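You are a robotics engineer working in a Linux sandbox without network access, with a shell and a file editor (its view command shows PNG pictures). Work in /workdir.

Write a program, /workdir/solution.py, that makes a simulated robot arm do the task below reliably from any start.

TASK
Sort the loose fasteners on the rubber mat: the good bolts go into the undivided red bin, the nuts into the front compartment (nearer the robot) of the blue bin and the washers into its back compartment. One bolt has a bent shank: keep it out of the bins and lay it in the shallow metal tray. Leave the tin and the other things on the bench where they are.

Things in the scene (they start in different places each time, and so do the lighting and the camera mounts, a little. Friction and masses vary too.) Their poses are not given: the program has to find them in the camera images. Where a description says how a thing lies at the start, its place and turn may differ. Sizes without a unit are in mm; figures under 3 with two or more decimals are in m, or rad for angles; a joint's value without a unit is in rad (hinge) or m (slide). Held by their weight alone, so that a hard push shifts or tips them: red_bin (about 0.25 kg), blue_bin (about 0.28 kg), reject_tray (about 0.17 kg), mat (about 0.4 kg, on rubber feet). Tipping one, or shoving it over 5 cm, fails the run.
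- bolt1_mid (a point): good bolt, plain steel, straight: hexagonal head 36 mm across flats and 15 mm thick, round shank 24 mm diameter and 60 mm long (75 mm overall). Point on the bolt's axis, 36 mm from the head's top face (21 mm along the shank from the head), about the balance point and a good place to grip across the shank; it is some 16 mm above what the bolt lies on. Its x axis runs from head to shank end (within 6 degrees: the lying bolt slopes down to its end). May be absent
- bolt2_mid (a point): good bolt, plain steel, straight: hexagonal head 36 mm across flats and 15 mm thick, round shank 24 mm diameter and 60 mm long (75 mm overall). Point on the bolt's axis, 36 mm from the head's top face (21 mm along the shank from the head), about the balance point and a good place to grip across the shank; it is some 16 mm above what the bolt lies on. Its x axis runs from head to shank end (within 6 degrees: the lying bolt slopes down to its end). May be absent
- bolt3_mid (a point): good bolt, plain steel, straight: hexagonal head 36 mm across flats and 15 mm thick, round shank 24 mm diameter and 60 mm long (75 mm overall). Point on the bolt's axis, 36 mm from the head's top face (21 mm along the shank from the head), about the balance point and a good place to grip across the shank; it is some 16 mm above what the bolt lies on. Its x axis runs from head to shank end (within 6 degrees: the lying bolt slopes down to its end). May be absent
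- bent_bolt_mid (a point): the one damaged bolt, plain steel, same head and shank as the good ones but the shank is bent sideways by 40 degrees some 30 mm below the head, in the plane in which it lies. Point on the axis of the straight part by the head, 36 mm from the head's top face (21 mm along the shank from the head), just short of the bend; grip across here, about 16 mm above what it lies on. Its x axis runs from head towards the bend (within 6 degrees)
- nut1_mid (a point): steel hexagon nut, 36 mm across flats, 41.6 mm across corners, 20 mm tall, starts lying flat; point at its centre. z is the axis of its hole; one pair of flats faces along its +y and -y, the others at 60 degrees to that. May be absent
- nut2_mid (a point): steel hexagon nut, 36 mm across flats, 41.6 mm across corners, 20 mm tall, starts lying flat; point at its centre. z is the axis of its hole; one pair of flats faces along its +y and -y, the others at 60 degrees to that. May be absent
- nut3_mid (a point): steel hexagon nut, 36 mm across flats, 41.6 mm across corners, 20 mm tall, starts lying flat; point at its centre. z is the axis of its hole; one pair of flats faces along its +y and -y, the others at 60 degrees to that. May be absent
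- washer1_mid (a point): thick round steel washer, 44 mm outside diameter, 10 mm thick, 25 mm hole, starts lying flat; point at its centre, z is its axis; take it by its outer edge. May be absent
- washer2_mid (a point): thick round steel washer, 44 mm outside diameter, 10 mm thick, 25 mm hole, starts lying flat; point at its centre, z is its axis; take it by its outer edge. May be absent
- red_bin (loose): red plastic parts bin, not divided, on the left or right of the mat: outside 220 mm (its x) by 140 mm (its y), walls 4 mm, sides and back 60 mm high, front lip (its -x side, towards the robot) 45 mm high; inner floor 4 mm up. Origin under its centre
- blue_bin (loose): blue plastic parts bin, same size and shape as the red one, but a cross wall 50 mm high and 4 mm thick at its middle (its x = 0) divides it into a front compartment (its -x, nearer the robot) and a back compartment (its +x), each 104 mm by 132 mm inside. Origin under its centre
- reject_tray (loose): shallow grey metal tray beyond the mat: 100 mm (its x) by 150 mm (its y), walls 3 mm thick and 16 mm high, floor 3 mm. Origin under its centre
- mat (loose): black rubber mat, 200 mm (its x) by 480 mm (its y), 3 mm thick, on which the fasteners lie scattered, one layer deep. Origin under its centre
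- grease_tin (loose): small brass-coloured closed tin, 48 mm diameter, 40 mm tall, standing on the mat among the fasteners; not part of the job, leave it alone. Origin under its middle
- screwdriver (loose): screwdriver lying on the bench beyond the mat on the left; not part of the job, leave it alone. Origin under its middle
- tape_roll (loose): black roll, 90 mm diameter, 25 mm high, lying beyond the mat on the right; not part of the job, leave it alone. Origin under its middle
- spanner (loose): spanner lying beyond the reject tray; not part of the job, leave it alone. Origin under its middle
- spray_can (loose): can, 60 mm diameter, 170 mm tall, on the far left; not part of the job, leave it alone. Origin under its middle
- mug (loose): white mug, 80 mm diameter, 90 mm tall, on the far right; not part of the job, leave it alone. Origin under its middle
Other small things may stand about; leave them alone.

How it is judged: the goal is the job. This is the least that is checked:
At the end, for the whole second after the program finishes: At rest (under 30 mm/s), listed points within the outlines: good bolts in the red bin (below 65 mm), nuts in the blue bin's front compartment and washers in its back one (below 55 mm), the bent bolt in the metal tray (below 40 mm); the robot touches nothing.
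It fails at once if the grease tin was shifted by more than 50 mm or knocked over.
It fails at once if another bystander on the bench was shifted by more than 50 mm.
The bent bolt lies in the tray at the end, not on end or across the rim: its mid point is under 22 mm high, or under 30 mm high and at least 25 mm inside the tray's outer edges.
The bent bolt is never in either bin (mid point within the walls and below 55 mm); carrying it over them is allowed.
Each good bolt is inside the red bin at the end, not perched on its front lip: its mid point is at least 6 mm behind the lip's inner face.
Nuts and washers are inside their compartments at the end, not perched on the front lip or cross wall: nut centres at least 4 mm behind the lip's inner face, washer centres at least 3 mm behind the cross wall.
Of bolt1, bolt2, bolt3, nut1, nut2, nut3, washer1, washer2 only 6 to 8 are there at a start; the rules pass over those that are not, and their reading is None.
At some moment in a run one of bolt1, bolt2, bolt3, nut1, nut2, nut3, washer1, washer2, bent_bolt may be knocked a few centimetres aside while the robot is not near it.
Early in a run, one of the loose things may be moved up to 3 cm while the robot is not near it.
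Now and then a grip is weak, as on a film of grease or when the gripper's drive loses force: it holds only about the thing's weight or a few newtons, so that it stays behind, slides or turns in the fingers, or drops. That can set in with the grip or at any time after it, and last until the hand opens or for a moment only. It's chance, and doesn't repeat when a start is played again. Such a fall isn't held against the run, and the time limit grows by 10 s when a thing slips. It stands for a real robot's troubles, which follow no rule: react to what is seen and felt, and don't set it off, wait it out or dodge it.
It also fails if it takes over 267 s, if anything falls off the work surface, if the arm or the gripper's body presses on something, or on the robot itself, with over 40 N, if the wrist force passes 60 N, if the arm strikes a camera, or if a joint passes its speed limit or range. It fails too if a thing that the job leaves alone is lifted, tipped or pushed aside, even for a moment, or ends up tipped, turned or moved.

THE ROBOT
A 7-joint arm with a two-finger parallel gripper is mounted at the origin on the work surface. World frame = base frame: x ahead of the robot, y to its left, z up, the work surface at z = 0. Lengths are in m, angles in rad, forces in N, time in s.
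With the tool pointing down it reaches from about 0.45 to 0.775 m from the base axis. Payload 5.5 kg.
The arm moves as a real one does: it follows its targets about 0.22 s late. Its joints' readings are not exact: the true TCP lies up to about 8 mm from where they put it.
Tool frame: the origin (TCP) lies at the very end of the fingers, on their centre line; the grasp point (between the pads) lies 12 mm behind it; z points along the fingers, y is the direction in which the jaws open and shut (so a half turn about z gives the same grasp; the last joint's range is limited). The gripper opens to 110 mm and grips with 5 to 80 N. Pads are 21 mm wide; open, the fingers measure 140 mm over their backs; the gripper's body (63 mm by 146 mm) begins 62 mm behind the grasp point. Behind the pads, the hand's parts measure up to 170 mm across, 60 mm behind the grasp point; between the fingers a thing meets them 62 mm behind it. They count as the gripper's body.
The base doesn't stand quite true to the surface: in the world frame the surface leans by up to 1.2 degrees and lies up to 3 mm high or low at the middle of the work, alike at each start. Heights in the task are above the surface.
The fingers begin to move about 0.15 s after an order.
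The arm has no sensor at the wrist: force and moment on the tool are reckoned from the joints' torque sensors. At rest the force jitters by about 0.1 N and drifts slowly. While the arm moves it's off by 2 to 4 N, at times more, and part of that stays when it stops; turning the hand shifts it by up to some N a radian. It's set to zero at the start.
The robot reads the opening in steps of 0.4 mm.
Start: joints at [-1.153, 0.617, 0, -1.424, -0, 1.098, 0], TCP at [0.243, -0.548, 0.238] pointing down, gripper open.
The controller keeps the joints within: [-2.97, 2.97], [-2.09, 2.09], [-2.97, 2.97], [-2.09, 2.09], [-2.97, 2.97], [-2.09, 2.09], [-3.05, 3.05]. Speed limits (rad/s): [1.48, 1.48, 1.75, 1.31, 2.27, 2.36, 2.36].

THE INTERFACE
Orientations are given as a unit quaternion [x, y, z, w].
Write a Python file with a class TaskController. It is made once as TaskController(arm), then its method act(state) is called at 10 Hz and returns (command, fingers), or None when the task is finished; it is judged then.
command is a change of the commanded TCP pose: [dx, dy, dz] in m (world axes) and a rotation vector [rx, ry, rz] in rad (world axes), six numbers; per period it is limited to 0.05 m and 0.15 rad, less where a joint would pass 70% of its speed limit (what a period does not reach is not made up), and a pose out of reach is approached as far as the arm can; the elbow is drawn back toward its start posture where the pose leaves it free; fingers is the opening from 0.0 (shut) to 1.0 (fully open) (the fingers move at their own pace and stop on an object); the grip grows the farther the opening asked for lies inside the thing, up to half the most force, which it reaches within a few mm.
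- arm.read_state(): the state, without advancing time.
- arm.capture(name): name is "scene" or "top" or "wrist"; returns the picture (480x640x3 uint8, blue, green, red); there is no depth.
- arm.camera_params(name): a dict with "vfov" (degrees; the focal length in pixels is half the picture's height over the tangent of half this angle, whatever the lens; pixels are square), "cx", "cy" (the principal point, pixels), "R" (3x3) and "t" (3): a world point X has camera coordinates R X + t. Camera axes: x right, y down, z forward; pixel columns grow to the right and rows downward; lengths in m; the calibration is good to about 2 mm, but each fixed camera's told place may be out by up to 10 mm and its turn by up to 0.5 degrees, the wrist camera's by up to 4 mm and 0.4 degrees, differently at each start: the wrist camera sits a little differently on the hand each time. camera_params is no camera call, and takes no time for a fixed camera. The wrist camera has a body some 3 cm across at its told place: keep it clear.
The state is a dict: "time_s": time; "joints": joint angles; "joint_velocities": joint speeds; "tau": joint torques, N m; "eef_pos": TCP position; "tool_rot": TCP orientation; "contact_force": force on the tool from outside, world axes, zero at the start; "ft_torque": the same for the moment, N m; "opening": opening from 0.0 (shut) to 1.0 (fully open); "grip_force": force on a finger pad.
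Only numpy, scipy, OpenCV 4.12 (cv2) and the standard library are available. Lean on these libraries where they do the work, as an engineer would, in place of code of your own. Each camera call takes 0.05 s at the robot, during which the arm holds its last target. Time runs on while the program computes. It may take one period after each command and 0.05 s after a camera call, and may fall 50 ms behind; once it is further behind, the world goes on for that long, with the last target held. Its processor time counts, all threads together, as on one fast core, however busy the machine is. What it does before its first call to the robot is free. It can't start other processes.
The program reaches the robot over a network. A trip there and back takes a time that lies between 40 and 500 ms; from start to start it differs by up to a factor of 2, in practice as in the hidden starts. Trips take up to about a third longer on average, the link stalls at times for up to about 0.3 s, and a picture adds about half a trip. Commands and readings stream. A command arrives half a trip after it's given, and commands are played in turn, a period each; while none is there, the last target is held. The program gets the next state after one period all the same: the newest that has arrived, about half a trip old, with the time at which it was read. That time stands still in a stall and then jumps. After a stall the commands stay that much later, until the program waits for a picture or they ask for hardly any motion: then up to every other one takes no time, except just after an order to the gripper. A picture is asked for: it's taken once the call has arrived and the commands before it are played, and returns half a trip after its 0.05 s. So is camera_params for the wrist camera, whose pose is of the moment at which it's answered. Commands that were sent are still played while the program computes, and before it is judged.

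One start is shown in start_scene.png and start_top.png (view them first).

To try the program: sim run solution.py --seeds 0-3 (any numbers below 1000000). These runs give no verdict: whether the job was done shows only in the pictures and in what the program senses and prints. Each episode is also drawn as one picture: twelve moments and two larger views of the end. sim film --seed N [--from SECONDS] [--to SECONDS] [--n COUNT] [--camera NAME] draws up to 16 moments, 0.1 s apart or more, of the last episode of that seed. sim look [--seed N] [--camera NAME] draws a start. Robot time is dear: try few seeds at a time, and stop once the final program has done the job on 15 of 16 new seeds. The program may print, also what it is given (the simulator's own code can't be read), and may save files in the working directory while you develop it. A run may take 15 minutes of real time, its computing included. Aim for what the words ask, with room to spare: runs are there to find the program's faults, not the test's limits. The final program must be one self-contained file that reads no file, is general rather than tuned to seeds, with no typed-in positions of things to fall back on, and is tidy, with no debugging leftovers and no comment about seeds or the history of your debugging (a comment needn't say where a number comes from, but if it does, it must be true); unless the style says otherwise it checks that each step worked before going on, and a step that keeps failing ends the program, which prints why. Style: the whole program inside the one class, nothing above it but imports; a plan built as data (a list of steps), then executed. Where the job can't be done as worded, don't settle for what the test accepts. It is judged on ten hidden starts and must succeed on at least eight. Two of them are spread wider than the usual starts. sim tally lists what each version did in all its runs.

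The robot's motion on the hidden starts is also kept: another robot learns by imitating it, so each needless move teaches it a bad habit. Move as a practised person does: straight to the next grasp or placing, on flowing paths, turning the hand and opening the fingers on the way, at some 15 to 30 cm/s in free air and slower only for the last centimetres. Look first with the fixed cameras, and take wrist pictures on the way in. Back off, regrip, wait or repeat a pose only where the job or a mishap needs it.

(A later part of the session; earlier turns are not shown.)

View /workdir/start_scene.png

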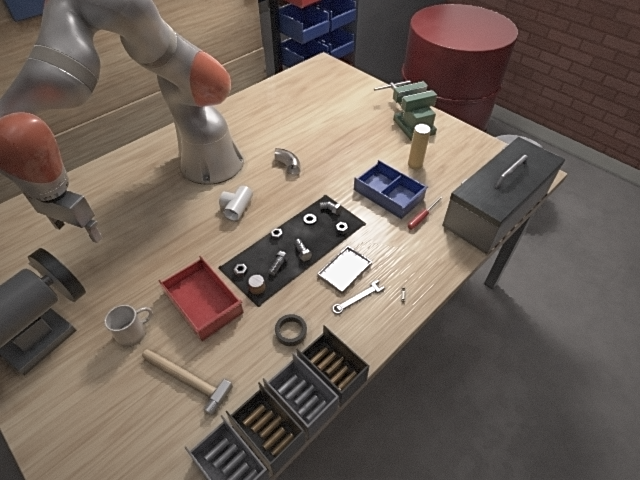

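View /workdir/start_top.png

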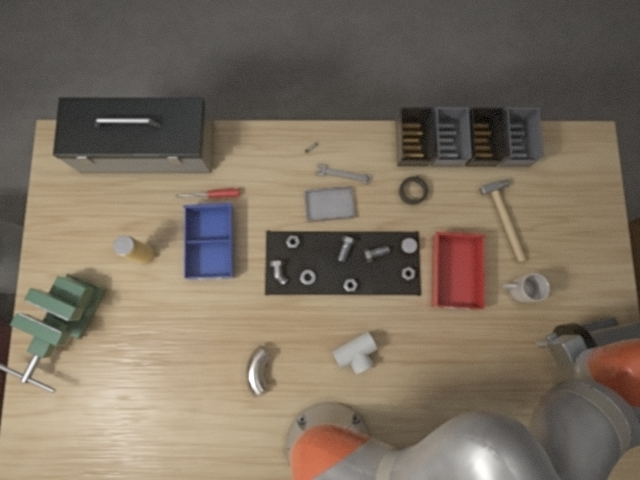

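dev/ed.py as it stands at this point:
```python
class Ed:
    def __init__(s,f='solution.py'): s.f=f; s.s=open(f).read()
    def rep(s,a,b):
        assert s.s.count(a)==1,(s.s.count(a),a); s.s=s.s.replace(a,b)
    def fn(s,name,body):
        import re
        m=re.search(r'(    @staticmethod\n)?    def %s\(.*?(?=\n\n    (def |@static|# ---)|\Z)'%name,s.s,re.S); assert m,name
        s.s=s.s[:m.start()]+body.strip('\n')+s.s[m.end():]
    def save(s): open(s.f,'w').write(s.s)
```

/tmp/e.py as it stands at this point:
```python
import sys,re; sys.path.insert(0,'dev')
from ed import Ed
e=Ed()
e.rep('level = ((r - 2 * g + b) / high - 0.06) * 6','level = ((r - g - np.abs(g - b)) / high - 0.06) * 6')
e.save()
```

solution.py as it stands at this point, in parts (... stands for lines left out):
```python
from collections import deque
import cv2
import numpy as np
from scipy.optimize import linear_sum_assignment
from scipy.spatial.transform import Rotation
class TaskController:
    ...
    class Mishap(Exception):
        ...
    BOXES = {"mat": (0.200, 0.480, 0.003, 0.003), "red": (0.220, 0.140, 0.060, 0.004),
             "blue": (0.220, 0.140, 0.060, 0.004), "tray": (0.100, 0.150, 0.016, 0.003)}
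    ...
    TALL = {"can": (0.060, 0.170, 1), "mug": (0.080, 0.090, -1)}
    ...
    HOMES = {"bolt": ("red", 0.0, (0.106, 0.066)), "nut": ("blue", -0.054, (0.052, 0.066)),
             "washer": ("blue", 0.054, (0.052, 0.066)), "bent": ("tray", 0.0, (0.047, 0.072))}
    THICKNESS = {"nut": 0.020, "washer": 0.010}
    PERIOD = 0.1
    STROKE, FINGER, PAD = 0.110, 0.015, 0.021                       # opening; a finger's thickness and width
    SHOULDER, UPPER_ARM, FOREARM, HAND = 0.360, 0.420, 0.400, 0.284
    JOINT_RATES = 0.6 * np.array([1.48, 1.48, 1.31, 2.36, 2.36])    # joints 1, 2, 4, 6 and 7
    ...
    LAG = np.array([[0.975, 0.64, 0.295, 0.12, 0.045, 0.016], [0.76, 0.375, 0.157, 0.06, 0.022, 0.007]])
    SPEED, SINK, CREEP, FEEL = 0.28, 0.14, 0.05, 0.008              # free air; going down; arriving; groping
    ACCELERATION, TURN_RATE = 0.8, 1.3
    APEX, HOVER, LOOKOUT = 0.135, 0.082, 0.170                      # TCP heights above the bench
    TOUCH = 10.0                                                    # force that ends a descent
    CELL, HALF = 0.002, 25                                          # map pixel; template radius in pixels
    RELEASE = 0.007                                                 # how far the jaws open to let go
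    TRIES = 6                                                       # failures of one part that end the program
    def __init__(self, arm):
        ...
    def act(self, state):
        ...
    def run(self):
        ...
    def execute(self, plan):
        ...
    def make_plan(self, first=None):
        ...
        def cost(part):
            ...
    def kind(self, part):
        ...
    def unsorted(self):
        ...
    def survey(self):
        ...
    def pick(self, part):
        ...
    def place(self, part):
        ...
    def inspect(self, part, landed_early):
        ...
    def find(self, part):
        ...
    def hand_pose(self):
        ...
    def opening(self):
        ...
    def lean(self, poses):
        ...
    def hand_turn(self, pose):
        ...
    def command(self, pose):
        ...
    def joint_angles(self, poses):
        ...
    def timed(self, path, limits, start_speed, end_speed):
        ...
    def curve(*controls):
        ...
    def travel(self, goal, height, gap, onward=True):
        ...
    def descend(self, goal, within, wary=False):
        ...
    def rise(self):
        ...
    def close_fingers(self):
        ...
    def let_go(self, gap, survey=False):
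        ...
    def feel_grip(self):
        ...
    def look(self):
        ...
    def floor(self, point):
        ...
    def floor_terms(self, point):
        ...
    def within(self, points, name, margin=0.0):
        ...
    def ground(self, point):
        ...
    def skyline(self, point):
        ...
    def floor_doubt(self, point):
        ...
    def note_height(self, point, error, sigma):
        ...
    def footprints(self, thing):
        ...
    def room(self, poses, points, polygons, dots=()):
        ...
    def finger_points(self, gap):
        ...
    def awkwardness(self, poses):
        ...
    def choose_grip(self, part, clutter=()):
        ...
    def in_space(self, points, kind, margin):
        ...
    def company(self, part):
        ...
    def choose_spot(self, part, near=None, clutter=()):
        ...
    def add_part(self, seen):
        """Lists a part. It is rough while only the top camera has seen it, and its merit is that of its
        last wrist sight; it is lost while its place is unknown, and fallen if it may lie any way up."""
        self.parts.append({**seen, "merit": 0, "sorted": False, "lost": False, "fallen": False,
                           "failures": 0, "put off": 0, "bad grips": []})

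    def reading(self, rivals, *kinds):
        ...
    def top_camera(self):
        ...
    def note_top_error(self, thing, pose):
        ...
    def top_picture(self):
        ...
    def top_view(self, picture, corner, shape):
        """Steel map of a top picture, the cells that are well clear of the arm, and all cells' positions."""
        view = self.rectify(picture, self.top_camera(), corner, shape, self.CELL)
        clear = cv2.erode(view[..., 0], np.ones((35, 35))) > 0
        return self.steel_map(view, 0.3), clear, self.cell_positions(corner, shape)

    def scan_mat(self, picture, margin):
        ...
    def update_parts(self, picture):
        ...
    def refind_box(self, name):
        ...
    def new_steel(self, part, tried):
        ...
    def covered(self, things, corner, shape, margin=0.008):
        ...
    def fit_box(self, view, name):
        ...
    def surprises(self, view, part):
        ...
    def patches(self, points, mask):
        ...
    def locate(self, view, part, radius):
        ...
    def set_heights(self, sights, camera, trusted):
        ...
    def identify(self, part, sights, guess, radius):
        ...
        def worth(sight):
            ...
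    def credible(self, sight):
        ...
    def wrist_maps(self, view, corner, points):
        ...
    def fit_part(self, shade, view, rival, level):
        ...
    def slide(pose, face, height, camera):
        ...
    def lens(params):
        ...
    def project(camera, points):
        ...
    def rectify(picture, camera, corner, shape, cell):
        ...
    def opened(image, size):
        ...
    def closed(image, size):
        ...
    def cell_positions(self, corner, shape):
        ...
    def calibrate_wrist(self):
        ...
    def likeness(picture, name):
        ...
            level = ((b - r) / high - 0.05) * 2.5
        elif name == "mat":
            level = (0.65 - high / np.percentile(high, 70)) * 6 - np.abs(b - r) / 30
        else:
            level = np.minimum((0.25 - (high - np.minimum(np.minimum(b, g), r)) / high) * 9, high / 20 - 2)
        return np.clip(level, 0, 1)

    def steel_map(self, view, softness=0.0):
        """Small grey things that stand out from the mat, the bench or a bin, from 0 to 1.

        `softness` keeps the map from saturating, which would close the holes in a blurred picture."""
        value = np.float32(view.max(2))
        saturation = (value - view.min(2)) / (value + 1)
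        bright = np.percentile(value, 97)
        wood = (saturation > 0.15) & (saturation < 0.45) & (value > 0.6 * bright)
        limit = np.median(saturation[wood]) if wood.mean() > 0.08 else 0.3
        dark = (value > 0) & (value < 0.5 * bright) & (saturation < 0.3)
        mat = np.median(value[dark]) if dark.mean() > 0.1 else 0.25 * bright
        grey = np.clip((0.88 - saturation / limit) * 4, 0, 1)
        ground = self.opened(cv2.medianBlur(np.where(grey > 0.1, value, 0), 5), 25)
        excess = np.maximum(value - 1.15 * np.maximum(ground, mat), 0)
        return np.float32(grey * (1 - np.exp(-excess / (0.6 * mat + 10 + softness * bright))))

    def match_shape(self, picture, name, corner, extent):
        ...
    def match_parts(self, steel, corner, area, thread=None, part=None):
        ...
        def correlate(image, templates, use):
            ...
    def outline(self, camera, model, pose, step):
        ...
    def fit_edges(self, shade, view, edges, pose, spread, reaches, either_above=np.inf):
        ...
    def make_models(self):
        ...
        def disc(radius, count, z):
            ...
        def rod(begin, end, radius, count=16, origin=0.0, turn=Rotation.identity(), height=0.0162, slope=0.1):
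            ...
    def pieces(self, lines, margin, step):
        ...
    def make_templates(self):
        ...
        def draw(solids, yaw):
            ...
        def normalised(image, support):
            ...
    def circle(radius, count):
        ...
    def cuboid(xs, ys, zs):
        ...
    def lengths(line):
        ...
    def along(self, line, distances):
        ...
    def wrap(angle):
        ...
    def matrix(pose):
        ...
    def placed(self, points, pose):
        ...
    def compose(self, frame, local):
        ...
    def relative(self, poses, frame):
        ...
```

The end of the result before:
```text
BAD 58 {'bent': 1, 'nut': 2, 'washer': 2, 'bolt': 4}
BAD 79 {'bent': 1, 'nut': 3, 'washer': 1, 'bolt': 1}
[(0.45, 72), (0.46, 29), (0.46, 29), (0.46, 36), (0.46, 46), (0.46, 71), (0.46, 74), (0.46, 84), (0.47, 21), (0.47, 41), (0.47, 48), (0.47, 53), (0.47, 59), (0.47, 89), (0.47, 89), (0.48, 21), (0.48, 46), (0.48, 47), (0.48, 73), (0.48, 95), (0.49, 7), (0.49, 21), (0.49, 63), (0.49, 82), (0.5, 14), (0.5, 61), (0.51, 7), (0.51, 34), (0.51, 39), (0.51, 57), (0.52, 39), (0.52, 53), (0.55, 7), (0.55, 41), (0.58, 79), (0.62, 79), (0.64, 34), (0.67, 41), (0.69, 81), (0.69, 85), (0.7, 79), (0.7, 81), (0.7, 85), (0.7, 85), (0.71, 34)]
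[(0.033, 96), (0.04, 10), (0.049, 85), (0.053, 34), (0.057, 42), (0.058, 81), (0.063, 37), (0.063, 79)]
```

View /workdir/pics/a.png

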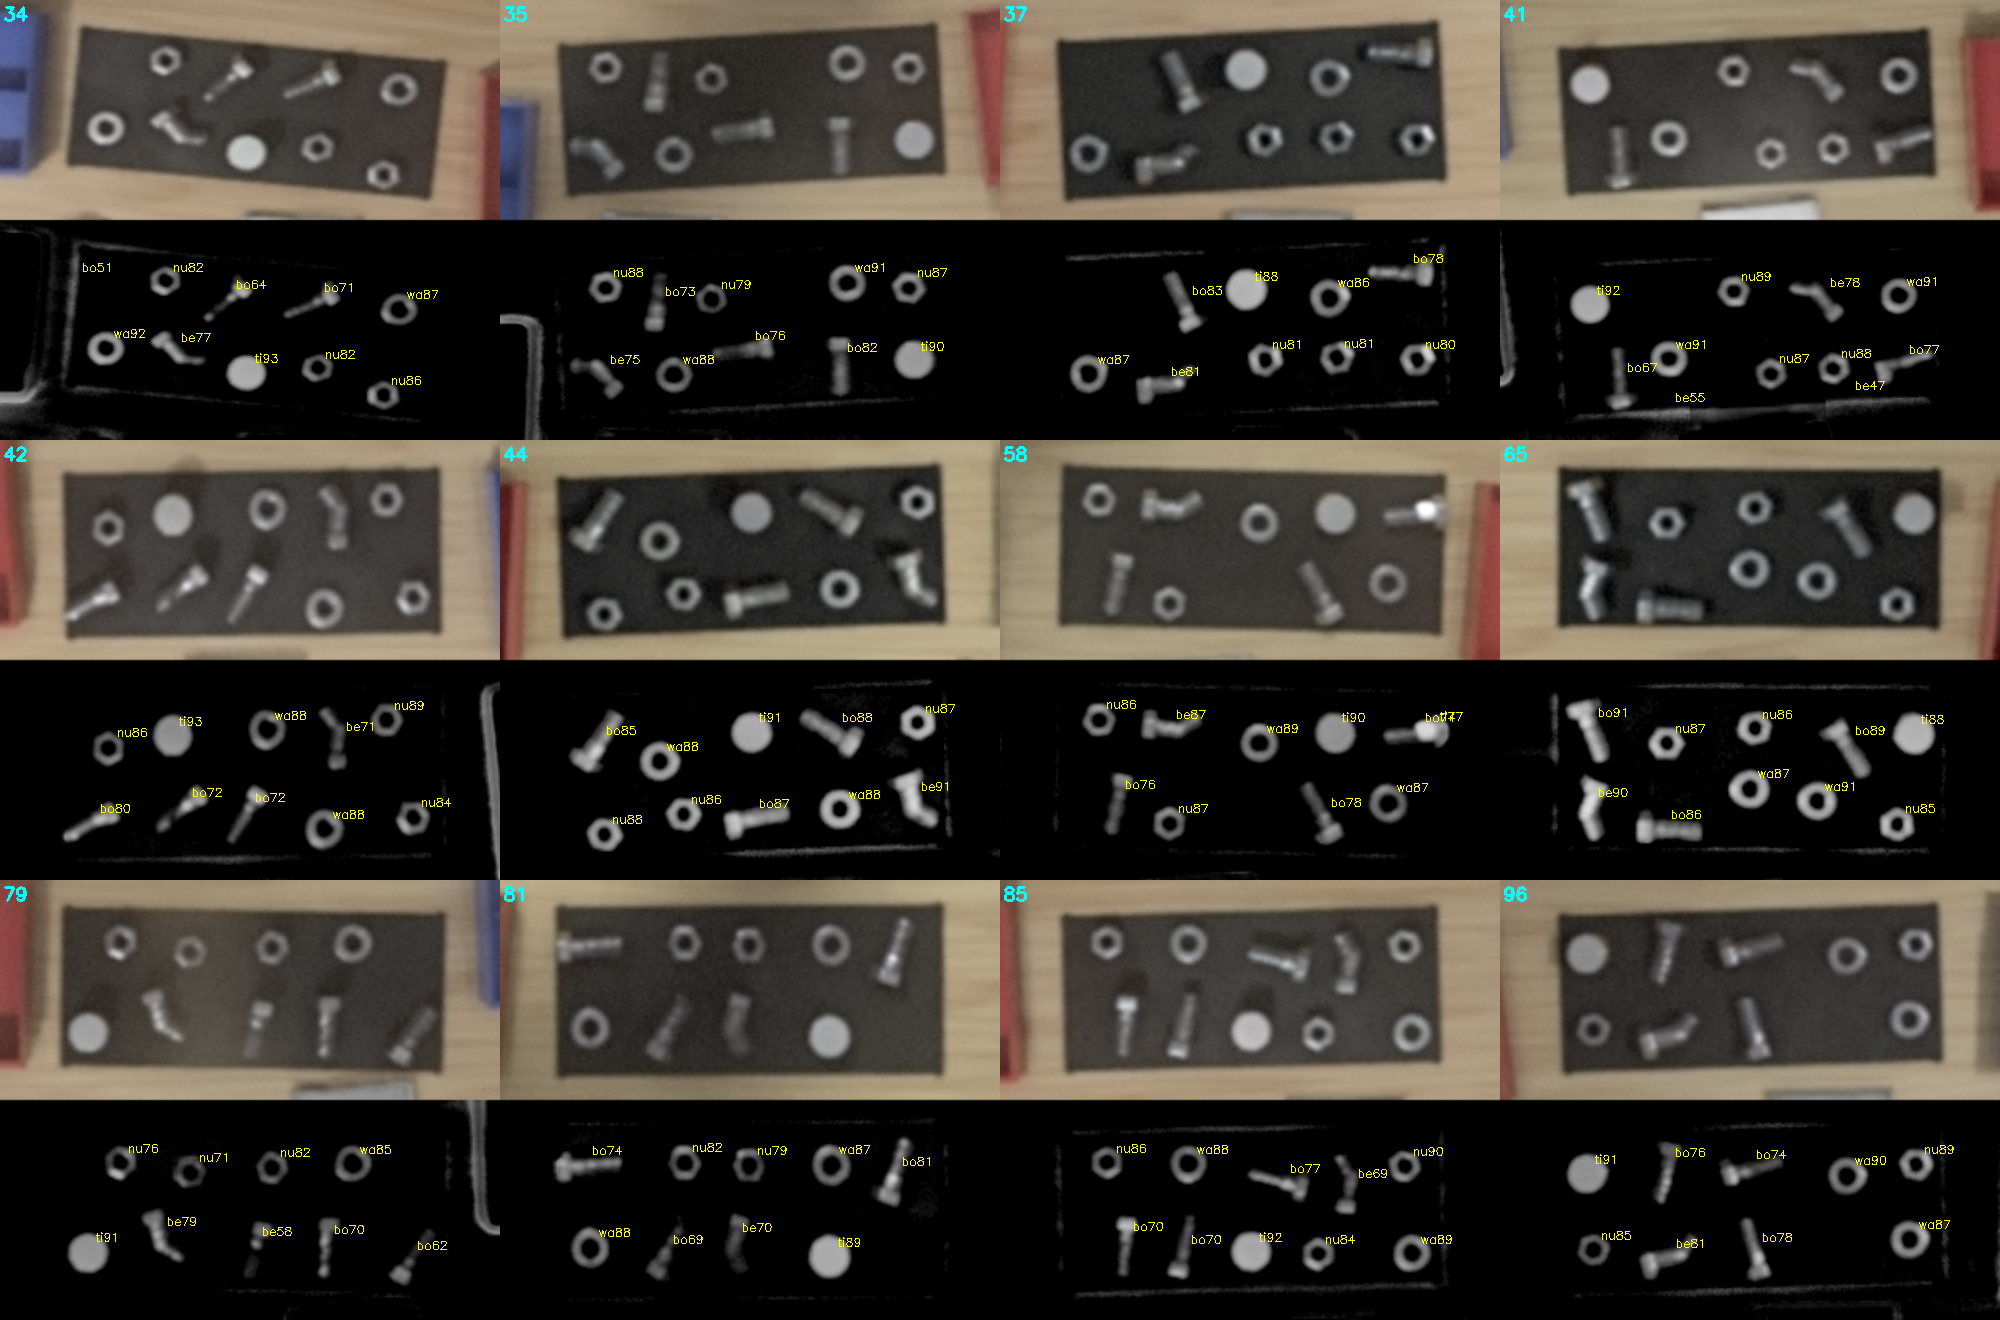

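```bash
cd /workdir && export OPENBLAS_NUM_THREADS=1; cat > /tmp/e.py <<'E'
import sys,re; sys.path.insert(0,'dev')
from ed import Ed
e=Ed()
e.rep('def steel_map(self, view, softness=0.0):','def steel_map(self, view, blurred=False):')
e.rep('`softness` keeps the map from saturating, which would close the holes in a blurred picture.','For a `blurred` view it rises earlier, to show dim bolts, and slower, to keep the holes open.')
e.rep('''        excess = np.maximum(value - 1.15 * np.maximum(ground, mat), 0)
        return np.float32(grey * (1 - np.exp(-excess / (0.6 * mat + 10 + softness * bright))))
''','''        margin, scale = (1.06, 0.55 * (bright - mat)) if blurred else (1.15, 0.6 * mat)
        excess = np.maximum(value - margin * np.maximum(ground, mat), 0)
        return np.float32(grey * (1 - np.exp(-excess / (scale + 10))))
''')
e.rep('self.steel_map(view, 0.3)','self.steel_map(view, blurred=True)')
e.rep('''        self.parts.append({**seen, "merit": 0, "sorted": False, "lost": False, "fallen": False,
                           "failures": 0, "put off": 0, "bad grips": []})
''','''        if all(np.linalg.norm(seen["pose"][:2] - part["pose"][:2]) > 0.025 for part in self.parts):
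            self.parts.append({**seen, "merit": 0, "sorted": False, "lost": False, "fallen": False,
                               "failures": 0, "put off": 0, "bad grips": []})
''')
e.save()
E
python3 /tmp/e.py; python3 dev/surv2.py
```

View /workdir/pics/a.png

```text
[(0.45, 3), (0.45, 30), (0.45, 31), (0.45, 72), (0.45, 84), (0.45, 84), (0.45, 95), (0.46, 29), (0.46, 29), (0.46, 53), (0.46, 72), (0.47, 21), (0.47, 21), (0.47, 34), (0.47, 46), (0.47, 46), (0.47, 48), (0.47, 61), (0.47, 74), (0.47, 89), (0.47, 95), (0.47, 100), (0.48, 14), (0.48, 36), (0.48, 41), (0.48, 59), (0.48, 71), (0.48, 82), (0.49, 7), (0.49, 47), (0.49, 63), (0.51, 21), (0.51, 39), (0.52, 39), (0.52, 53), (0.52, 57), (0.52, 73), (0.53, 7), (0.53, 41), (0.54, 34), (0.55, 41), (0.57, 7), (0.7, 79), (0.71, 79), (0.72, 34)]
[(0.039, 96), (0.055, 10), (0.059, 79), (0.068, 37), (0.069, 85), (0.071, 42), (0.074, 34), (0.078, 89)]
```

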